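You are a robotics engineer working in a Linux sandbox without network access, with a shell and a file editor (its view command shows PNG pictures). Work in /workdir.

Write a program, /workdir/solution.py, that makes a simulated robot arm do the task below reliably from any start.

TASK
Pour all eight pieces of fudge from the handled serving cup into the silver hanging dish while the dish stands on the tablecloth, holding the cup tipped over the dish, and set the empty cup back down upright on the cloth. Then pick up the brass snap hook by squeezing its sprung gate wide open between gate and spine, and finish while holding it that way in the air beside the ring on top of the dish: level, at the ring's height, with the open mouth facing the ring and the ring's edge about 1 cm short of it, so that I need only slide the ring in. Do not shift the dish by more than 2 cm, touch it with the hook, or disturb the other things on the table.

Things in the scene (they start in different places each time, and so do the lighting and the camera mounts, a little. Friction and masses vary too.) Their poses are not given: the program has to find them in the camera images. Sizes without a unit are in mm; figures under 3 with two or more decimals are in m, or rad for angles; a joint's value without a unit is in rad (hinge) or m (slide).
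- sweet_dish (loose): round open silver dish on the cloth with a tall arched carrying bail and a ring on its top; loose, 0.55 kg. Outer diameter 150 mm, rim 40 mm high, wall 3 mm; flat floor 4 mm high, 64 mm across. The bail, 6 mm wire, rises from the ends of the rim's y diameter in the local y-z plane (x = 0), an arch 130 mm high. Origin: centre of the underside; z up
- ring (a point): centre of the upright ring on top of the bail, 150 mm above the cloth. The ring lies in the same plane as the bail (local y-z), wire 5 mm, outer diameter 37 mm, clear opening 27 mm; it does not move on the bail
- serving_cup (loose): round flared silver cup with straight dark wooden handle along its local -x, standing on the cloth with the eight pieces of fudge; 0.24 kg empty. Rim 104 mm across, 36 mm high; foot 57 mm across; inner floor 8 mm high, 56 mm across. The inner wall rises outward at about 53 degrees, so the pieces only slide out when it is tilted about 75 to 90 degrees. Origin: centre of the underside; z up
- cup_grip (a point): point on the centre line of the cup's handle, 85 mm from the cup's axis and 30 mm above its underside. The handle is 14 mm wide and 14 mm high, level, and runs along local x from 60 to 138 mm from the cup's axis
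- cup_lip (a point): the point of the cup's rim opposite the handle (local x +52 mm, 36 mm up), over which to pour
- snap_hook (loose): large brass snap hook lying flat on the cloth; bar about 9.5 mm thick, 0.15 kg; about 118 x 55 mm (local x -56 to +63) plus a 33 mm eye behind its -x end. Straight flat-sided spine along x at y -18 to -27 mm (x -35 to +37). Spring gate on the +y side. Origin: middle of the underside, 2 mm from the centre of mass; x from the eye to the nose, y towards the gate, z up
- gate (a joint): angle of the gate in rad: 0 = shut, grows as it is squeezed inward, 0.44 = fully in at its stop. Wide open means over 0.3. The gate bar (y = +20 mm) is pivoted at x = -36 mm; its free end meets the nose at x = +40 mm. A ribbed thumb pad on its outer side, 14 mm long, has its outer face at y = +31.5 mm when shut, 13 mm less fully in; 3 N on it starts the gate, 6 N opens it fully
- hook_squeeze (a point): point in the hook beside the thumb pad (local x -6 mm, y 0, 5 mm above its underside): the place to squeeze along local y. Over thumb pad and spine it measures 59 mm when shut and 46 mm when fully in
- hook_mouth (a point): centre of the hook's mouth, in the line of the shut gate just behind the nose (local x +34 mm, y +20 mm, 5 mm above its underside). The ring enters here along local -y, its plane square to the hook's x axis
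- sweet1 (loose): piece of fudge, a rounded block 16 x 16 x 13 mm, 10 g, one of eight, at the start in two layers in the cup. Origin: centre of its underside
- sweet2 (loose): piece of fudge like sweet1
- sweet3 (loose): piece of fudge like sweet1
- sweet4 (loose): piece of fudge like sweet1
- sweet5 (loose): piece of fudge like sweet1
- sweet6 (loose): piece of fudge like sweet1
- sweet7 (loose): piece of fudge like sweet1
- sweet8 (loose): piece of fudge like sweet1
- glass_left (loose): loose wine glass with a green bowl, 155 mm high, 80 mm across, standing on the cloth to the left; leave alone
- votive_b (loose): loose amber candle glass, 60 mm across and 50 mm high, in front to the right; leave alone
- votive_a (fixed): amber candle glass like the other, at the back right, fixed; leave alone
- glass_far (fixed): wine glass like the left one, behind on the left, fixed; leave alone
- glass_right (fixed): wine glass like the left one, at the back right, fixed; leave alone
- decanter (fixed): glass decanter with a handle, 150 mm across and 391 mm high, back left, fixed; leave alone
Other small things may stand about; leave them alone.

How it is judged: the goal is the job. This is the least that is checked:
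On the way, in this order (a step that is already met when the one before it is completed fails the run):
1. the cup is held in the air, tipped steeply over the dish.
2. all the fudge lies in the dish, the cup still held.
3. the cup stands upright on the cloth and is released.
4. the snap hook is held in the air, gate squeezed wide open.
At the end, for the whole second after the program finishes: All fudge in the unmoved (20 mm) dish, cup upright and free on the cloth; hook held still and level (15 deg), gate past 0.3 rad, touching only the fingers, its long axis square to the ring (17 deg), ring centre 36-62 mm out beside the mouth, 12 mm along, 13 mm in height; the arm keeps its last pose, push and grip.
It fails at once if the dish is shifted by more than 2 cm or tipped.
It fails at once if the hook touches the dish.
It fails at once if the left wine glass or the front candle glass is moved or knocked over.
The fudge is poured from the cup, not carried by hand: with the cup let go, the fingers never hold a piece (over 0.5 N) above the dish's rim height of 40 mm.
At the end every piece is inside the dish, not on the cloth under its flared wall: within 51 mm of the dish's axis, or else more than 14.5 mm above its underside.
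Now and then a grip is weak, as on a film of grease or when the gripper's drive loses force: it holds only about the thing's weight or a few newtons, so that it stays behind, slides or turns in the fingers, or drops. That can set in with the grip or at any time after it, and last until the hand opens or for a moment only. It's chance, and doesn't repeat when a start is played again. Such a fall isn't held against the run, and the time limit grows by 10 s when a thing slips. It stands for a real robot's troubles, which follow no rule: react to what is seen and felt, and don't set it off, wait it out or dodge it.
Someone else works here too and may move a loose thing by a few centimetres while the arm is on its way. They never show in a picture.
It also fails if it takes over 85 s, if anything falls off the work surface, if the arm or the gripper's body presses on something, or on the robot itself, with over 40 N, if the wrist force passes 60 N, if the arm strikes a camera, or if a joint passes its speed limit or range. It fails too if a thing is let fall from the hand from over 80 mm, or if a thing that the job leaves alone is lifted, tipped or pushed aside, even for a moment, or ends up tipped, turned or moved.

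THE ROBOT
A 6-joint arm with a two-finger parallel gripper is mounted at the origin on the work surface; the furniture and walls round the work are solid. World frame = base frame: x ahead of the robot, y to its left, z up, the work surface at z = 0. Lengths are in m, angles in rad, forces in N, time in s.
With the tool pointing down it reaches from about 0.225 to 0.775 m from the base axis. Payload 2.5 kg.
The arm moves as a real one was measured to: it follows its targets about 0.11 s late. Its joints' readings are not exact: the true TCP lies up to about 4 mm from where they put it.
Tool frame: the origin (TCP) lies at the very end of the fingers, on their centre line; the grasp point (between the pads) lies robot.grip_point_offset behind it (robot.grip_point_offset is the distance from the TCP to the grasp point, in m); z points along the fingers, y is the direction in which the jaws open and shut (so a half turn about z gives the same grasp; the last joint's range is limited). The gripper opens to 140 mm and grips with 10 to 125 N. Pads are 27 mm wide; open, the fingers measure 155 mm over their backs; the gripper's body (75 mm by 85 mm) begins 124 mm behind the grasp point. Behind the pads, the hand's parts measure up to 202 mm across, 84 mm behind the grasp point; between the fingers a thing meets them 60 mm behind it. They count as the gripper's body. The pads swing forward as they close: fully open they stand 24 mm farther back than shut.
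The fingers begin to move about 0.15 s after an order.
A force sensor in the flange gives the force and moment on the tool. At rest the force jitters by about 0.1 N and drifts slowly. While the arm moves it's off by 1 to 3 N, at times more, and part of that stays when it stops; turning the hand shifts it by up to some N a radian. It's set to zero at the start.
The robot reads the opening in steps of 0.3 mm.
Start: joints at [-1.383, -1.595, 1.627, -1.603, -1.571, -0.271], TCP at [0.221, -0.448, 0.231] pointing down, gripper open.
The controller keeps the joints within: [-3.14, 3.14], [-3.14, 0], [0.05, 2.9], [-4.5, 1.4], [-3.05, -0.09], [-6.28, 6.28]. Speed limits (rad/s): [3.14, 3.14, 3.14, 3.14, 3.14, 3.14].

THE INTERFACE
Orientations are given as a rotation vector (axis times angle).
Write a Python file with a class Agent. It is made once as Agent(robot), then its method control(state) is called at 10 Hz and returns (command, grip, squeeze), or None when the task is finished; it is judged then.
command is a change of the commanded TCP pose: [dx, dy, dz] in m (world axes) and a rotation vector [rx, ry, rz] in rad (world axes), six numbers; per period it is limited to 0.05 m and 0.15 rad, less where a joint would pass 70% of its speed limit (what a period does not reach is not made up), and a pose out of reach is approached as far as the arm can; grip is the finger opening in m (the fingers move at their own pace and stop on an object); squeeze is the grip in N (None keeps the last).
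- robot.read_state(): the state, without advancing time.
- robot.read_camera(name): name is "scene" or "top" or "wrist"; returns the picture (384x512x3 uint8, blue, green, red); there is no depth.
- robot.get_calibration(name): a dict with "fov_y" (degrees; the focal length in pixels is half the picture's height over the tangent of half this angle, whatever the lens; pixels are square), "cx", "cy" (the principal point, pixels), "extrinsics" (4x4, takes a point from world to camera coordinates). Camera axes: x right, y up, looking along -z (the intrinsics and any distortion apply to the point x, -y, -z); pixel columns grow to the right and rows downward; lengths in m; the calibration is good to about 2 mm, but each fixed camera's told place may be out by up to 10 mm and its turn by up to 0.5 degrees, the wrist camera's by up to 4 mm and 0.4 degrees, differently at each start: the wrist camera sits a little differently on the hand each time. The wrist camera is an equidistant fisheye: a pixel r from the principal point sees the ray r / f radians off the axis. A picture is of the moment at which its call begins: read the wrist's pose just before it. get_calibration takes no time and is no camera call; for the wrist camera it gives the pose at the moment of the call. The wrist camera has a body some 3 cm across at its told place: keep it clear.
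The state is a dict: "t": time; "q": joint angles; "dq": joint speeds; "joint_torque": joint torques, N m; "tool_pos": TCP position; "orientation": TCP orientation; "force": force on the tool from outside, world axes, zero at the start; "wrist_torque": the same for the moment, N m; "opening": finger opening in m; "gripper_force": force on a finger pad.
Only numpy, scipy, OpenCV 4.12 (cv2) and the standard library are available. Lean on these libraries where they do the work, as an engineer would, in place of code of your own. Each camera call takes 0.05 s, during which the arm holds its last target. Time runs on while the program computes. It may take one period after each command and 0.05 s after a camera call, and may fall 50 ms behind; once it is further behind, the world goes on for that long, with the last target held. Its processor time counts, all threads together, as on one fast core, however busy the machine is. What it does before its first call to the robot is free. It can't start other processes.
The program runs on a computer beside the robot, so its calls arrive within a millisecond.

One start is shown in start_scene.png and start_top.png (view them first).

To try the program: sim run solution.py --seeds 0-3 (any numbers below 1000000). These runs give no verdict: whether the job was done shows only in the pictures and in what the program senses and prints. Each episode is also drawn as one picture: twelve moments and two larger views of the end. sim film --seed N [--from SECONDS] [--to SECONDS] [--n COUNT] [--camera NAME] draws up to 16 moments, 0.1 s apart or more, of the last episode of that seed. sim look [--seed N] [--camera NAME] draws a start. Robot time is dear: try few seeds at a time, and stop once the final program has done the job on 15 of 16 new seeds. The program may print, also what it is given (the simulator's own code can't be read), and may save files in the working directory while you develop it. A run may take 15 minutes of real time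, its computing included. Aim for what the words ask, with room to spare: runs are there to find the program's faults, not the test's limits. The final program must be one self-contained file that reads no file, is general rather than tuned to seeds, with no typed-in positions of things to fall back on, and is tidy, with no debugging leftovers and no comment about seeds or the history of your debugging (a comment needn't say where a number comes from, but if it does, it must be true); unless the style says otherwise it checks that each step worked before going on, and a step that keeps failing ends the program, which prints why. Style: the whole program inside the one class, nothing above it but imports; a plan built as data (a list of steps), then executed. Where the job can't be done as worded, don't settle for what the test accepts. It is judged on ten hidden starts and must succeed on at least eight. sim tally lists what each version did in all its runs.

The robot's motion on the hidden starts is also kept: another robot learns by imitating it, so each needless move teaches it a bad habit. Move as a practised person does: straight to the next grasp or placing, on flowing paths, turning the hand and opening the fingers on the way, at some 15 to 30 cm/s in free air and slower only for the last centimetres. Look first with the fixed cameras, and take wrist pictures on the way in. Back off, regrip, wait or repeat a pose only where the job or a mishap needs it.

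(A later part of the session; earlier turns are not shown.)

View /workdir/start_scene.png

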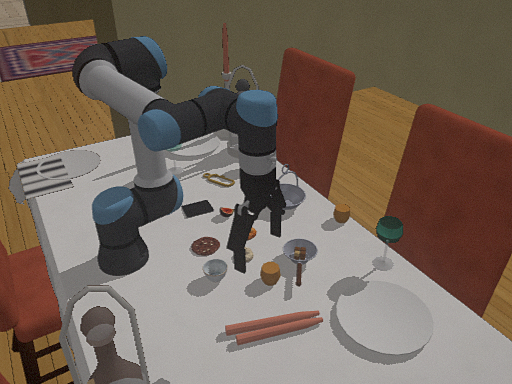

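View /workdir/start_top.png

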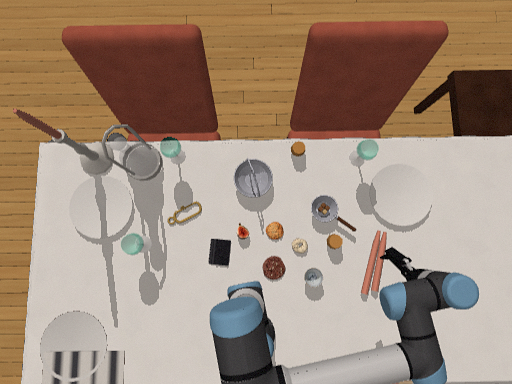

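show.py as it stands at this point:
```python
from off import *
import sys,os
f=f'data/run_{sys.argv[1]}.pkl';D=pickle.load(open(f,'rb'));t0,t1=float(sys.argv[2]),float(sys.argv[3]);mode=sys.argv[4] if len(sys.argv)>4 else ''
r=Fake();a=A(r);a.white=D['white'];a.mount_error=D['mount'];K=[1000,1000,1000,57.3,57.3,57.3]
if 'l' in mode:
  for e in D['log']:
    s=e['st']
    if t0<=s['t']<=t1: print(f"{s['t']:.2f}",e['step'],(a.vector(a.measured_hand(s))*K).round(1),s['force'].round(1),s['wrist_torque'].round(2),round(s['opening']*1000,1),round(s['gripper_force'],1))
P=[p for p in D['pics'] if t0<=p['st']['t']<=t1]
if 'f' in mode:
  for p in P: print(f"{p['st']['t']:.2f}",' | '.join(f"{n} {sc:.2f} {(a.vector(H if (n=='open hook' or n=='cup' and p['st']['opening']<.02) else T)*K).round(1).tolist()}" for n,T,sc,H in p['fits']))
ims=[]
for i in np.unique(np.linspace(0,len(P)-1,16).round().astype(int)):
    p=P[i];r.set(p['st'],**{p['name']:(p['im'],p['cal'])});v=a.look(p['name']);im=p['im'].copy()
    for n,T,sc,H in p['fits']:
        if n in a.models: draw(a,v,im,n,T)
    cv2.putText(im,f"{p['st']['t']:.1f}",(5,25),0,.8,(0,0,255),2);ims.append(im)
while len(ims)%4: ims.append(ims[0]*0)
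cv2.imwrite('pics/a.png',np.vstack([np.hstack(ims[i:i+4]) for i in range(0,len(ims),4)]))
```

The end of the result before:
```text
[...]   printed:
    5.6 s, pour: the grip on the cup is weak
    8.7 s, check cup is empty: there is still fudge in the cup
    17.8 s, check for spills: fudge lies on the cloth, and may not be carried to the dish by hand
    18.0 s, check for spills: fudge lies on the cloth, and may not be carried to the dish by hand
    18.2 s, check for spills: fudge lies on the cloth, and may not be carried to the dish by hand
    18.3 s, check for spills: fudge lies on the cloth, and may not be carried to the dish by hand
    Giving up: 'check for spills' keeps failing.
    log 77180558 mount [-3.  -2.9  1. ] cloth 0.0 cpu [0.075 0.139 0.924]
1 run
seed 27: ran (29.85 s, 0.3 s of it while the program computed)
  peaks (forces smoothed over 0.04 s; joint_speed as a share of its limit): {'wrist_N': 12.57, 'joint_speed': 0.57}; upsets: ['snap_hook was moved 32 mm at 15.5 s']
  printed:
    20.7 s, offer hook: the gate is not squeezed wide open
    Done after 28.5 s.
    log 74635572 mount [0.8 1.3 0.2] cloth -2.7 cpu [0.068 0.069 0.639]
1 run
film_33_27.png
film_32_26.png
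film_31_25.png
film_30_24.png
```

```bash
cd /workdir; python3 show.py 68698735 5 7.5 lf | cut -c1-170; cp pics/a.png pics/c.png; python3 show.py 71920357 20.3 27 lf | cut -c1-170; cp pics/a.png pics/b.png;  python3 show.py 77180558 5.2 12 lf | cut -c1-170
```

View /workdir/pics/c.png

View /workdir/pics/b.png

View /workdir/pics/a.png

```text
5.09 pour/glide [ 492.9 -288.3   65.7   66.1    0.   -41.4] [-0.2 -2.  -4.6] [-2.08  1.02  0.17] 10.5 88.5
5.19 pour/glide [ 502.5 -281.7   70.3   69.7    0.   -40.9] [ 1.3 -2.4 -3.3] [-2.04  0.74  0.07] 10.5 88.4
5.29 pour/glide [ 514.3 -272.6   74.3   74.1    0.   -40.1] [ 1.3 -2.2 -2.8] [-2.13  0.55  0.05] 10.5 88.4
5.44 pour/glide [ 528.5 -259.1   79.    79.3    0.   -38.7] [ 0.2 -2.5 -5.6] [-2.31  0.53  0.14] 10.5 88.4
5.54 pour/glide [ 538.6 -246.    83.6   83.     0.   -36.8] [ 1.2 -2.9 -4.5] [-2.16  0.17  0.01] 10.5 88.4
5.64 pour/glide [ 547.9 -228.8   89.9   86.3    0.1  -33.8] [ 2.8 -2.3 -3.7] [-1.97 -0.03 -0.04] 10.5 88.4
5.79 pour/glide [ 554.3 -208.    98.4   88.4    0.1  -29.3] [ 2.8 -3.4 -5.4] [-1.99 -0.02  0.04] 10.5 88.4
5.89 pour/glide [ 555.5 -193.8  104.5   88.6    0.1  -25.4] [ 2.8  0.3 -3.4] [-1.45 -0.04  0.04] 10.5 88.4
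5.99 pour/glide [ 556.  -180.5  111.4   88.7    0.1  -21. ] [ 2.3 -1.9 -3.3] [-1.18 -0.02  0.06] 10.5 88.4
6.14 pour/glide [ 556.5 -168.2  118.8   88.7    0.1  -16. ] [ 1.5 -4.5 -4. ] [-1.24  0.03  0.09] 10.5 88.4
6.24 pour/glide [ 556.9 -160.9  123.4   88.7    0.1  -12.4] [ 0.9 -1.8 -2.1] [-0.82 -0.02  0.06] 10.5 88.4
6.34 rescue_cup/hold [ 557.2 -153.5  128.6   88.7    0.1   -8.4] [ 1.8 -1.9 -3.5] [-0.57  0.01  0.07] 10.5 88.4
6.49 rescue_cup/hold [ 557.7 -146.7  133.8   88.7    0.    -4.9] [ 1.8 -0.3 -2.6] [-0.24  0.    0.06] 10.5 88.4
6.59 rescue_cup/empty_sagging_cup/glide [ 557.5 -146.6  133.9   88.7    0.    -4.6] [ 2.2 -1.4 -3.1] [-0.38  0.    0.08] 10.5 88.4
6.74 rescue_cup/empty_sagging_cup/glide [ 557.4 -146.7  134.3   88.6    0.1   -4.2] [ 2.5 -1.9 -3.5] [-0.49  0.01  0.08] 10.5 88.4
6.84 rescue_cup/empty_sagging_cup/glide [ 557.3 -145.7  136.8   88.6    0.1   -2.6] [ 2.4 -2.4 -5. ] [-0.41  0.    0.07] 10.5 88.4
6.94 rescue_cup/empty_sagging_cup/glide [ 557.3 -143.   141.5   88.6    0.1    0.4] [ 2.8 -1.5 -2.3] [-0.23 -0.01  0.1 ] 10.5 88.3
7.04 rescue_cup/empty_sagging_cup/glide [ 557.4 -139.   147.5   88.6    0.1    4.3] [ 1.9 -0.  -2.5] [ 0.05 -0.01  0.07] 10.5 88.3
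7.14 rescue_cup/empty_sagging_cup/glide [ 557.5 -134.3  153.5   88.6    0.1    8.5] [ 2.4 -1.5 -3.1] [0.3  0.   0.08] 10.5 88.2
7.24 rescue_cup/empty_sagging_cup/glide [ 557.5 -129.2  158.9   88.6    0.1   12.7] [ 1.8 -1.6 -2.7] [ 0.48 -0.01  0.07] 10.5 88.2
7.34 rescue_cup/empty_sagging_cup/glide [ 557.6 -123.7  163.7   88.6    0.1   16.8] [ 2.7 -1.2 -3.8] [0.71 0.03 0.1 ] 10.5 88.3
7.44 rescue_cup/empty_sagging_cup/glide [ 557.7 -117.8  167.9   88.6    0.1   21. ] [ 2.2 -1.2 -1.9] [ 0.93 -0.01  0.07] 10.5 88.3
5.29 dish 0.56 [559.6, -17.0, 0.0, 85.0, 0.0, 0.0] | cup 0.70 [39.6, 0.2, -66.9, 0.0, 0.0, 41.7]
5.64 dish 0.52 [561.6, -13.4, 0.0, 89.6, 0.0, 0.0] | cup 0.69 [39.7, 0.2, -66.5, 0.0, 0.0, 41.5]
5.99 dish 0.55 [562.0, -10.8, 0.0, 89.3, 0.0, 0.0] | cup 0.56 [38.1, -0.5, -64.8, 0.0, 0.0, 45.8]
6.34 dish 0.55 [561.3, -14.1, 0.0, 86.8, 0.0, 0.0] | cup 0.54 [51.2, 0.4, -56.7, 0.0, 0.0, 34.4]
6.59 cup 0.49 [37.6, -0.8, -54.3, 0.0, 0.0, 46.8] | cup 0.52 [42.6, -0.6, -58.4, 0.0, 0.0, 44.8]
20.33 offer_hook/glide [458.2 187.  114.1 -73.1   0.    0.7] [-2.2  1.3 -2.7] [-0.01 -0.04 -0.01] 44.4 29.8
20.48 offer_hook/glide [456.6 159.  125.7 -76.4   0.    1. ] [ 0.3  2.8 -0.3] [ 0.19  0.01 -0.01] 44.4 29.8
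20.58 rescue_hook/hold [455.4 136.3 130.9 -79.1   0.    1.2] [ 0.1  1.6 -1.2] [ 0.09 -0.11  0.02] 54.2 3.3
20.68 rescue_hook/glide [454.5 115.9 134.5 -81.5   0.    1.4] [-1.  -2.6  2. ] [-0.43  0.01 -0.01] 66.1 0.0
20.78 rescue_hook/glide [453.  111.6 135.1 -82.1   0.    1.5] [-0.  -0.5  0.3] [-0.18 -0.08 -0.01] 66.1 0.0
20.88 rescue_hook/glide [448.1 114.6 135.  -82.    0.    1.5] [-1.  -0.7  0.4] [-0.16 -0.06 -0.  ] 55.9 0.0
20.98 rescue_hook/glide [441.1 123.1 134.2 -81.4   0.    1.4] [-1.3 -0.6  1.6] [-0.17  0.03 -0.  ] 31.2 0.0
21.08 rescue_hook/glide [436.1 136.6 132.4 -80.1   0.    1.3] [-2.  -0.5  1.3] [-0.1   0.07 -0.  ] 6.1 0.0
21.18 rescue_hook/glide [434.8 152.1 129.7 -78.4   0.    1.2] [-2.1 -0.6  0.3] [-0.06  0.05 -0.01] 0.0 0.0
21.28 rescue_hook/glide [436.7 168.7 126.5 -76.4   0.    1. ] [-0.7 -1.5  1.1] [-0.06  0.03  0.  ] 0.0 0.0
21.38 rescue_hook/glide [440.9 186.3 122.6 -74.2   0.    0.8] [0.9 0.2 0.4] [-0.05  0.04  0.  ] 0.0 0.0
21.48 rescue_hook/glide [446.5 204.6 116.5 -71.8   0.    0.6] [0.2 0.3 0.8] [-0.04  0.01  0.01] 0.0 0.0
21.58 rescue_hook/glide [452.  222.3 105.9 -69.5   0.1   0.4] [-0.5  0.8  1.8] [ 0.01 -0.01 -0.01] 0.0 0.0
21.68 rescue_hook/glide [456.3 236.4  90.7 -67.6   0.    0.2] [0.1 0.7 0.3] [ 0.08 -0.04 -0.  ] 0.0 0.0
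21.78 rescue_hook/glide [458.9 245.3  73.9 -66.4   0.    0.1] [-0.9  0.1  1.3] [ 0.05 -0.02 -0.  ] 0.0 0.0
21.88 rescue_hook/glide [460.2 250.1  58.1 -65.8  -0.    0. ] [-1.   0.9  0.7] [ 0.02  0.   -0.01] 0.0 0.0
21.98 rescue_hook/glide [460.8 252.3  44.9 -65.5  -0.    0. ] [-0.   1.7  1.1] [-0.    0.   -0.01] 0.0 0.0
22.08 rescue_hook/glide [461.  253.1  35.  -65.4  -0.    0. ] [-0.1  0.  -0.7] [-0.01  0.01 -0.01] 0.0 0.0
22.18 rescue_hook/glide [461.1 253.3  29.1 -65.4  -0.    0. ] [-0.6 -0.1  0.6] [-0.02 -0.   -0.  ] 0.0 0.0
22.28 rescue_hook/glide [461.3 253.4  26.6 -65.4   0.    0. ] [-0.7  0.3  1.1] [-0.02 -0.01 -0.  ] 0.0 0.0
22.38 rescue_hook/glide [461.3 253.4  22.3 -65.4   0.   -0. ] [-1.   0.3  1.1] [-0.03 -0.   -0.01] 9.8 0.0
22.48 rescue_hook/glide [461.3 253.4  17.4 -65.4   0.   -0. ] [-0.8  0.5  0.4] [-0.03 -0.   -0.01] 34.9 0.0
22.58 rescue_hook/glide [461.3 253.4  12.4 -65.4   0.   -0. ] [-0.9  0.   2.1] [-0.01  0.02  0.01] 53.9 0.0
22.68 rescue_hook/glide [461.3 253.4   7.3 -65.4  -0.   -0. ] [-1.3  0.2  1.5] [-0.02  0.01 -0.  ] 53.9 0.0
22.78 rescue_hook/find_hook_again/open_fingers [461.2 253.4   2.9 -65.4  -0.    0. ] [-0.6 -0.2  1.2] [-0.02  0.01 -0.  ] 53.9 0.0
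22.88 rescue_hook/find_hook_again/open_fingers [461.2 253.4   0.8 -65.4  -0.    0. ] [-0.5  0.6  0.5] [-0.05  0.02 -0.01] 53.9 0.0
22.98 rescue_hook/find_hook_again/open_fingers [461.2 253.4   0.4 -65.4  -0.    0. ] [-0.5  0.6  0.8] [-0.04  0.02 -0.01] 64.1 0.0
23.08 grasp_hook/glide [461.3 253.4   0.4 -65.4  -0.    0. ] [-0.3  0.6  1.2] [-0.04  0.01 -0.02] 78.0 0.0
23.23 grasp_hook/glide [461.2 252.2   0.6 -65.4  -0.    0. ] [-1.   0.5  0.6] [ 0.05  0.   -0.01] 78.0 0.0
23.33 grasp_hook/glide [460.7 246.5   1.8 -65.8  -0.    0. ] [-0.4  1.5 -0.2] [ 0.05  0.   -0.01] 78.0 0.0
23.48 grasp_hook/glide [459.8 234.1   4.4 -66.7  -0.    0. ] [-0.4  1.3  1.1] [ 0.12 -0.    0.01] 78.0 0.0
23.58 grasp_hook/glide [458.8 221.    7.  -67.6  -0.    0. ] [-1.5  0.3  1.8] [-0.02  0.   -0.02] 78.0 0.0
23.68 grasp_hook/glide [457.7 206.2   9.7 -68.7  -0.    0. ] [-0.5  1.1  1.1] [-0.02  0.01 -0.01] 78.0 0.0
23.83 grasp_hook/glide [456.3 189.2  12.6 -69.9   0.    0. ] [-0.1  2.1  1. ] [ 0.08 -0.   -0.02] 78.0 0.0
23.93 grasp_hook/glide [455.1 176.2  14.4 -70.8   0.    0. ] [-0.9 -0.4  0.9] [ 0.01 -0.01  0.  ] 78.0 0.0
24.03 grasp_hook/glide [453.9 162.1  16.1 -71.8   0.   -0. ] [-1.   1.3  0.6] [-0.03  0.   -0.01] 78.0 0.0
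24.18 grasp_hook/glide [452.5 146.1  17.6 -72.9   0.    0. ] [-1.2  1.6  0.4] [ 0.08  0.   -0.01] 78.0 0.0
24.28 grasp_hook/glide [451.4 134.2  18.1 -73.6   0.   -0. ] [-1.4  0.2  0.5] [-0.03 -0.02 -0.01] 78.0 0.0
24.38 grasp_hook/glide [450.3 121.6  18.1 -74.4   0.   -0. ] [-1.2  0.5  0.6] [-0.05 -0.01 -0.02] 78.0 0.0
24.53 grasp_hook/glide [449.1 108.2  17.  -75.3   0.   -0. ] [-0.   0.7  0.1] [ 0.05 -0.   -0.  ] 78.0 0.0
24.63 grasp_hook/glide [448.3  99.2  15.  -75.9   0.   -0. ] [-0.2  0.8  0.8] [-0.04  0.02 -0.01] 78.0 0.0
24.73 grasp_hook/glide [447.5  91.   11.6 -76.5   0.   -0. ] [-0.8  1.3  0.3] [-0.08 -0.   -0.01] 78.0 0.0
24.88 grasp_hook/glide [446.9  84.4   6.5 -76.9   0.   -0. ] [-0.8  0.5  1.3] [-0.03 -0.01 -0.02] 78.0 0.0
24.98 grasp_hook/glide [446.5  82.1   2.4 -77.1   0.   -0. ] [-1.3  0.4  0.9] [-0.05  0.02 -0.02] 78.0 0.0
25.08 grasp_hook/touch_down [446.3  81.2  -0.9 -77.1  -0.    0. ] [-0.1  0.8  1.1] [-0.04  0.04 -0.01] 78.0 0.0
25.23 grasp_hook/touch_down [446.3  81.   -2.3 -77.1  -0.    0. ] [-0.3  0.3  1.3] [-0.03  0.01 -0.01] 78.0 0.0
25.33 grasp_hook/touch_down [446.4  81.   -2.5 -77.1   0.   -0. ] [-0.5  0.3  1.6] [-0.02  0.01 -0.01] 78.0 0.0
25.43 grasp_hook/touch_down [446.4  81.   -3.2 -77.1   0.   -0. ] [-0.2  0.4  1.4] [-0.02  0.02 -0.  ] 78.0 0.0
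25.53 grasp_hook/touch_down [446.4  81.   -4.  -77.1   0.    0. ] [-1.1  0.2  1.1] [-0.    0.02  0.  ] 78.0 0.0
25.63 grasp_hook/touch_down [446.4  81.   -4.8 -77.1   0.   -0. ] [-0.3 -0.2  0.9] [-0.01  0.02  0.  ] 78.0 0.0
25.73 grasp_hook/touch_down [446.4  81.   -5.6 -77.1   0.   -0. ] [-0.4  0.2  0.5] [-0.02  0.01 -0.01] 78.0 0.0
25.83 grasp_hook/touch_down [446.4  81.   -6.4 -77.1  -0.   -0. ] [-0.2 -0.5  0.9] [-0.01  0.02  0.  ] 78.0 0.0
25.93 grasp_hook/touch_down [446.4  81.   -7.2 -77.1   0.   -0. ] [-0.7  0.3  1.3] [-0.03 -0.   -0.  ] 78.0 0.0
26.03 grasp_hook [446.4  81.   -7.9 -77.1   0.   -0. ] [-2.7  0.7 10.2] [ 0.06  1.19 -0.03] 78.0 4.8
26.13 grasp_hook/close_fingers/hold [446.3  81.   -7.2 -77.1  -0.    0. ] [-0.7  0.1  0.4] [-0.02  0.02 -0.01] 78.0 0.0
26.23 grasp_hook/close_fingers/hold [446.5  81.   -3.3 -77.1   0.   -0. ] [-0.2  0.4  0.4] [-0.02 -0.    0.  ] 78.0 0.0
26.33 grasp_hook/close_fingers/hold [446.5  81.   -2.2 -77.1   0.   -0. ] [-0.8  0.8  0.8] [-0.03  0.   -0.01] 68.1 0.0
26.43 grasp_hook/close_fingers [446.9  80.9  -1.7 -77.1   0.1  -0. ] [-1.2  3.6 20.7] [ 0.78  0.3  -0.04] 44.7 30.3
26.53 offer_hook/glide [447.3  81.   -1.4 -77.1   0.1  -0. ] [-0.1  1.  10.6] [ 0.13 -0.34 -0.07] 44.4 28.8
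26.63 offer_hook/glide [446.6  81.   -0.6 -77.1   0.   -0. ] [-0.8  0.7 -2.8] [-0.04  0.06 -0.01] 44.4 29.7
26.73 offer_hook/glide [446.   81.    4.9 -77.2  -0.1   0. ] [-1.5  0.6 -3. ] [-0.02  0.01 -0.02] 44.4 29.8
26.88 offer_hook/glide [446.   80.6  18.3 -77.2  -0.1   0. ] [-0.8 -0.2 -2.7] [-0.    0.02 -0.  ] 44.4 29.8
26.98 offer_hook/glide [446.1  79.5  34.8 -77.5  -0.1   0.1] [-0.2 -0.2 -2. ] [-0.    0.01 -0.01] 44.4 29.8
20.33 open hook 0.86 [5.2, 4.5, 2.3, 2.3, -0.2, -2.8]
23.08 hook 0.04 [433.3, 186.9, 0.0, -83.2, 0.0, 0.0] | hook 0.60 [447.6, 74.8, 0.0, -77.5, 0.0, 0.0] | hook 0.30 [443.2, 96.3, 0.0, -78.9, 0.0, 0.0] | hook 0.18 [452.9, 4
23.33 
23.68 hook 0.79 [446.8, 74.9, 0.0, -77.5, 0.0, 0.0]
24.03 hook 0.80 [446.4, 74.3, 0.0, -77.1, 0.0, 0.0]
24.38 hook 0.80 [446.2, 74.0, 0.0, -77.1, 0.0, 0.0]
24.73 hook 0.80 [446.0, 73.8, 0.0, -77.1, 0.0, 0.0]
25.08 hook 0.80 [445.8, 73.5, 0.0, -77.1, 0.0, 0.0]
26.73 open hook 0.86 [5.2, 4.5, 1.3, 2.3, -0.1, -2.1]
5.22 pour/glide [ 537.3 -279.    77.4   77.9    0.   -39.1] [ 0.4  0.8 -4.4] [-2.12  0.45 -0.  ] 10.5 88.1
5.37 pour/glide [ 550.3 -263.3   83.9   82.9    0.   -36.7] [-2.7 -1.2 -3.8] [-2.34  0.46  0.11] 10.5 88.2
5.47 pour/glide [ 558.7 -247.6   90.    85.9    0.1  -33.6] [ 1.4 -0.6 -1.6] [-1.94 -0.   -0.11] 11.2 73.6
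5.57 rescue_cup/hold [ 563.9 -229.5   97.6   87.5    0.1  -29.5] [-0.1  1.7 -0.7] [-1.03  0.02  0.  ] 13.9 6.2
5.67 rescue_cup/hold [ 565.7 -215.   104.3   88.     0.   -26.1] [-0.6  6.2 -1.3] [-0.28  0.02  0.04] 13.9 4.6
5.77 rescue_cup/glide [ 565.9 -212.4  106.    88.1   -0.1  -25.1] [-0.5  0.6  0.9] [-0.81  0.1   0.03] 13.9 5.8
5.92 rescue_cup/glide [ 565.5 -212.5  105.9   87.8   -0.   -25.2] [ 0.3  1.5 -0.5] [-0.67 -0.11 -0.06] 13.9 5.7
6.02 rescue_cup/glide [ 563.6 -214.   105.7   86.6   -0.   -26. ] [-0.1  2.  -2.4] [-1.13  0.02 -0.01] 11.9 87.4
6.12 rescue_cup/glide [ 560.3 -217.2  105.8   84.3   -0.   -27.4] [ 0.4  1.2 -3. ] [-1.24  0.08 -0.01] 11.9 87.4
6.22 rescue_cup/glide [ 556.  -221.5  106.    81.3   -0.   -29.3] [-0.4  1.9 -2. ] [-1.35  0.21  0.03] 11.9 87.4
6.32 rescue_cup/glide [ 551.7 -226.   106.4   78.2   -0.   -31.3] [ 0.1  1.8 -2. ] [-1.42  0.32  0.01] 11.9 87.4
6.42 rescue_cup/glide [ 547.4 -230.4  106.8   75.1    0.   -33.2] [ 0.6  1.3 -2.8] [-1.48  0.42  0.03] 11.9 87.4
6.52 rescue_cup/glide [ 543.2 -234.8  107.1   72.     0.   -35.1] [ 0.8  2.6 -2.2] [-1.53  0.54  0.02] 11.9 87.4
6.62 rescue_cup/glide [ 539.3 -239.   107.5   69.1    0.   -37. ] [ 0.3  1.6 -3.3] [-1.58  0.62  0.04] 11.9 87.4
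6.72 rescue_cup/glide [ 535.6 -243.1  107.9   66.4    0.   -38.7] [-0.3  1.7 -2.8] [-1.62  0.74  0.03] 11.9 87.5
6.82 rescue_cup/glide [ 532.2 -246.9  108.3   63.8    0.   -40.4] [ 0.9  2.  -2.7] [-1.64  0.84  0.04] 11.9 87.5
6.92 rescue_cup/glide [ 529.3 -250.2  108.6   61.7    0.   -41.7] [-0.2  1.4 -2.8] [-1.71  0.96  0.04] 11.9 87.5
7.02 rescue_cup/hold [ 527.5 -252.3  108.8   60.3    0.   -42.6] [-0.5  0.7 -2.8] [-1.71  1.05  0.03] 11.9 87.5
7.12 rescue_cup/glide [ 526.8 -253.1  108.9   59.8    0.   -42.9] [ 0.6  1.2 -2.1] [-1.71  1.02  0.03] 11.9 87.5
7.22 rescue_cup/glide [ 526.2 -254.2  108.6   59.7    0.   -43. ] [ 0.3  1.8 -2.5] [-1.62  0.97  0.02] 13.6 15.7
7.32 rescue_cup/glide [ 523.5 -258.8  106.7   59.7    0.   -43. ] [ 0.5  1.3 -3. ] [-1.6   0.94  0.01] 13.6 14.3
7.42 rescue_cup/glide [ 519.2 -266.2  103.3   59.7    0.   -43. ] [-0.1  2.4 -1.7] [-1.64  0.98  0.03] 13.6 14.3
7.52 rescue_cup/glide [ 514.6 -274.1   99.1   59.7    0.   -43. ] [ 0.4  1.4 -0.8] [-1.7   0.98  0.02] 13.6 14.3
7.62 rescue_cup/glide [ 510.3 -281.7   94.1   59.7    0.   -43. ] [-0.   2.2  0.8] [-0.76  0.52  0.07] 13.6 14.4
7.72 rescue_cup/glide [ 506.4 -288.5   88.5   59.6   -0.   -43. ] [0.2 2.9 3.1] [-0.33  0.42  0.14] 13.6 13.1
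7.82 rescue_cup/glide [ 502.7 -294.9   81.6   59.6   -0.   -43. ] [0.1 1.9 2.4] [-0.63  0.49  0.1 ] 13.6 11.3
7.92 rescue_cup/glide [ 499.5 -300.4   73.9   59.6   -0.   -43. ] [0.7 1.5 1.5] [-0.81  0.47  0.05] 13.6 10.2
8.02 rescue_cup/glide [ 496.8 -305.    65.3   59.6   -0.   -43. ] [0.7 0.6 0.4] [-0.91  0.54  0.02] 13.6 9.4
8.12 rescue_cup/glide [ 494.7 -308.5   56.1   59.6   -0.   -43. ] [-0.6  0.9  1.4] [-0.97  0.59  0.  ] 13.6 8.9
8.22 rescue_cup/glide [ 493.2 -311.    46.5   59.6   -0.   -43. ] [-0.1  1.2  1.4] [-0.99  0.6   0.03] 13.6 8.5
8.32 rescue_cup/glide [ 492.  -313.    37.5   59.6   -0.   -43. ] [-0.   0.9  1.5] [-1.05  0.63  0.  ] 13.6 8.3
8.42 rescue_cup/open_fingers [ 491.3 -313.9   31.7   59.6    0.   -43. ] [-0.6  1.   0.6] [-1.12  0.64 -0.02] 13.6 8.1
8.52 rescue_cup/open_fingers [ 491.2 -314.2   30.2   59.6    0.   -43. ] [0.  0.6 0.8] [-1.03  0.64  0.06] 13.6 8.1
8.62 rescue_cup/open_fingers [ 491.2 -314.3   30.    59.7    0.   -43. ] [0.7 1.6 0.2] [-1.1   0.65  0.03] 23.4 0.0
8.72 hold [ 491.2 -314.3   29.9   59.7    0.   -43. ] [0.  1.5 0.3] [-1.11  0.66  0.02] 35.9 0.0
8.87 grasp_cup/glide [ 491.2 -314.3   29.9   59.7    0.   -43. ] [0.6 1.4 0.2] [-1.11  0.65  0.03] 35.9 0.0
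8.97 grasp_cup/glide [ 491.1 -314.2   31.1   59.7    0.   -43. ] [ 0.3  1.8 -0.5] [-1.16  0.69  0.03] 35.9 0.0
9.07 grasp_cup/glide [ 491.  -314.8   34.3   59.8   -0.   -43. ] [0.3 1.8 1.3] [-1.02  0.61  0.02] 35.9 0.0
9.22 grasp_cup/glide [ 490.6 -315.7   31.2   59.9   -0.   -43. ] [0.4 1.9 1.1] [-1.04  0.6   0.01] 35.9 0.0
9.32 grasp_cup/glide [ 490.4 -315.7   23.6   59.7   -0.   -43. ] [-0.2  0.4 -0.1] [-1.12  0.68  0.02] 35.9 0.0
9.42 grasp_cup/close_fingers/hold [ 490.2 -315.6   18.    59.7    0.   -43. ] [0.5 1.  0.1] [-1.18  0.69  0.04] 35.9 0.0
9.57 grasp_cup/close_fingers/hold [ 490.3 -315.7   16.3   59.7    0.   -43. ] [0.6 1.6 0.1] [-1.1   0.65  0.02] 35.9 0.0
9.67 grasp_cup/close_fingers/hold [ 490.3 -315.7   16.3   59.7    0.   -43. ] [0.7 1.7 0.3] [-1.09  0.65  0.02] 26.1 0.0
9.77 grasp_cup/close_fingers [ 490.4 -315.7   16.3   59.7   -0.   -43. ] [0.1 2.  2.5] [-0.64  0.53  0.17] 10.5 88.4
9.87 pour/glide [ 490.4 -315.7   16.4   59.7   -0.   -43. ] [0.  1.7 1.5] [-0.7   0.53  0.14] 10.5 88.4
9.97 pour/glide [ 490.2 -315.6   17.4   59.7    0.   -43. ] [ 0.2  1.4 -3.8] [-1.95  1.18  0.04] 10.5 88.3
10.07 pour/glide [ 490.4 -315.3   23.2   59.9    0.1  -43. ] [-0.1  1.1 -3.6] [-1.86  1.14  0.04] 10.5 88.2
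10.22 pour/glide [ 492.4 -314.2   35.8   60.7    0.   -42.8] [-0.5  1.2 -5.1] [-1.91  1.22  0.1 ] 10.5 88.2
10.32 pour/glide [ 496.8 -311.7   47.6   62.5    0.   -42.5] [ 0.1  0.3 -3. ] [-1.78  1.04  0.05] 10.5 88.1
10.42 pour/glide [ 504.1 -307.3   58.5   65.4    0.   -42. ] [ 1.  -0.6 -2.3] [-1.77  0.89  0.05] 10.5 88.1
10.57 pour/glide [ 514.4 -300.    67.6   69.5    0.   -41.2] [-1.5  0.7 -2.7] [-1.95  0.88  0.12] 10.5 88.2
10.67 pour/glide [ 523.3 -292.8   72.3   73.1    0.   -40.5] [-0.5  1.8 -2.5] [-1.91  0.66  0.06] 10.5 88.2
10.77 pour/glide [ 534.7 -282.6   77.    77.4    0.   -39.3] [-0.6 -0.4 -3.6] [-1.99  0.45 -0.01] 10.5 88.2
10.92 pour/glide [ 547.9 -266.7   83.3   82.2    0.   -37. ] [-3.1 -1.3 -2.7] [-2.21  0.46  0.1 ] 10.5 88.2
11.02 pour/glide [ 556.1 -251.2   89.3   85.2    0.1  -34.1] [-0.3  1.4 -2.5] [-1.85  0.04 -0.06] 10.5 88.1
11.12 pour/glide [ 561.7 -233.2   96.8   86.9    0.1  -30.1] [ 1.9  0.2 -3.7] [-1.53 -0.03 -0.07] 10.5 88.1
11.27 pour/glide [ 564.  -214.   105.6   87.5    0.1  -25.1] [-1.  -0.5 -4.4] [-1.6   0.14  0.02] 10.5 88.1
11.37 pour/glide [ 565.  -202.6  111.2   87.7    0.1  -21.1] [-0.5 -0.3 -3.5] [-1.12  0.03 -0.  ] 10.5 88.0
11.47 pour/glide [ 565.7 -191.7  117.6   87.8    0.1  -16.8] [-0.1 -0.5 -3.6] [-0.86  0.06 -0.01] 10.5 88.0
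11.62 pour/glide [ 566.3 -181.5  124.5   87.8    0.1  -12.1] [-1.3 -0.8 -2.5] [-0.9   0.1  -0.02] 10.5 88.1
11.72 pour/glide [ 567.  -175.3  128.8   88.     0.1   -8.6] [-0.1  0.7 -2.6] [-0.54  0.04 -0.03] 10.5 88.0
11.82 pour/glide [ 567.4 -168.9  133.5   88.     0.1   -4.8] [-0.   1.1 -1.9] [-0.31  0.04 -0.01] 10.5 88.0
11.97 pour/glide [ 567.8 -162.   138.7   88.     0.1   -0.5] [-0.5 -1.5 -2. ] [-0.35  0.05 -0.02] 10.5 88.0
5.22 dish 0.57 [571.9, -34.7, 0.0, -85.1, 0.0, 0.0] | cup 0.72 [40.5, 0.0, -66.0, 0.0, 0.0, 42.4]
5.77 cup 0.68 [-28.5, 0.0, -71.0, 0.0, 0.0, 85.2] | cup 0.71 [-30.8, 0.0, -76.2, 0.0, 0.0, 82.0]
8.72 cup 0.79 [526.4, -253.2, 0.0, 60.0, 0.0, 0.0]
9.07 cup 0.80 [526.8, -253.4, 0.0, 59.7, 0.0, 0.0]
9.42 cup 0.78 [527.0, -253.0, 0.0, 59.7, 0.0, 0.0]
10.07 cup 0.73 [40.5, 0.0, -66.3, 0.0, 0.0, 41.5]
10.42 dish 0.52 [572.4, -36.7, 0.0, -90.9, 0.0, 0.0] | cup 0.73 [41.4, -0.0, -64.6, 0.0, 0.0, 41.1]
10.77 dish 0.58 [571.8, -34.5, 0.0, -85.7, 0.0, 0.0] | cup 0.73 [40.3, -0.0, -65.4, 0.0, 0.0, 42.2]
11.12 dish 0.55 [573.8, -32.6, 0.0, -82.8, 0.0, 0.0] | cup 0.70 [40.1, -0.0, -65.5, 0.0, 0.0, 42.2]
11.47 dish 0.58 [573.8, -33.2, 0.0, -83.3, 0.0, 0.0] | cup 0.65 [40.2, 0.1, -66.5, 0.0, 0.0, 41.7]
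11.82 dish 0.56 [574.0, -32.6, 0.0, -81.9, 0.0, 0.0] | cup 0.66 [43.6, 0.1, -63.7, 0.0, 0.0, 40.0]
```

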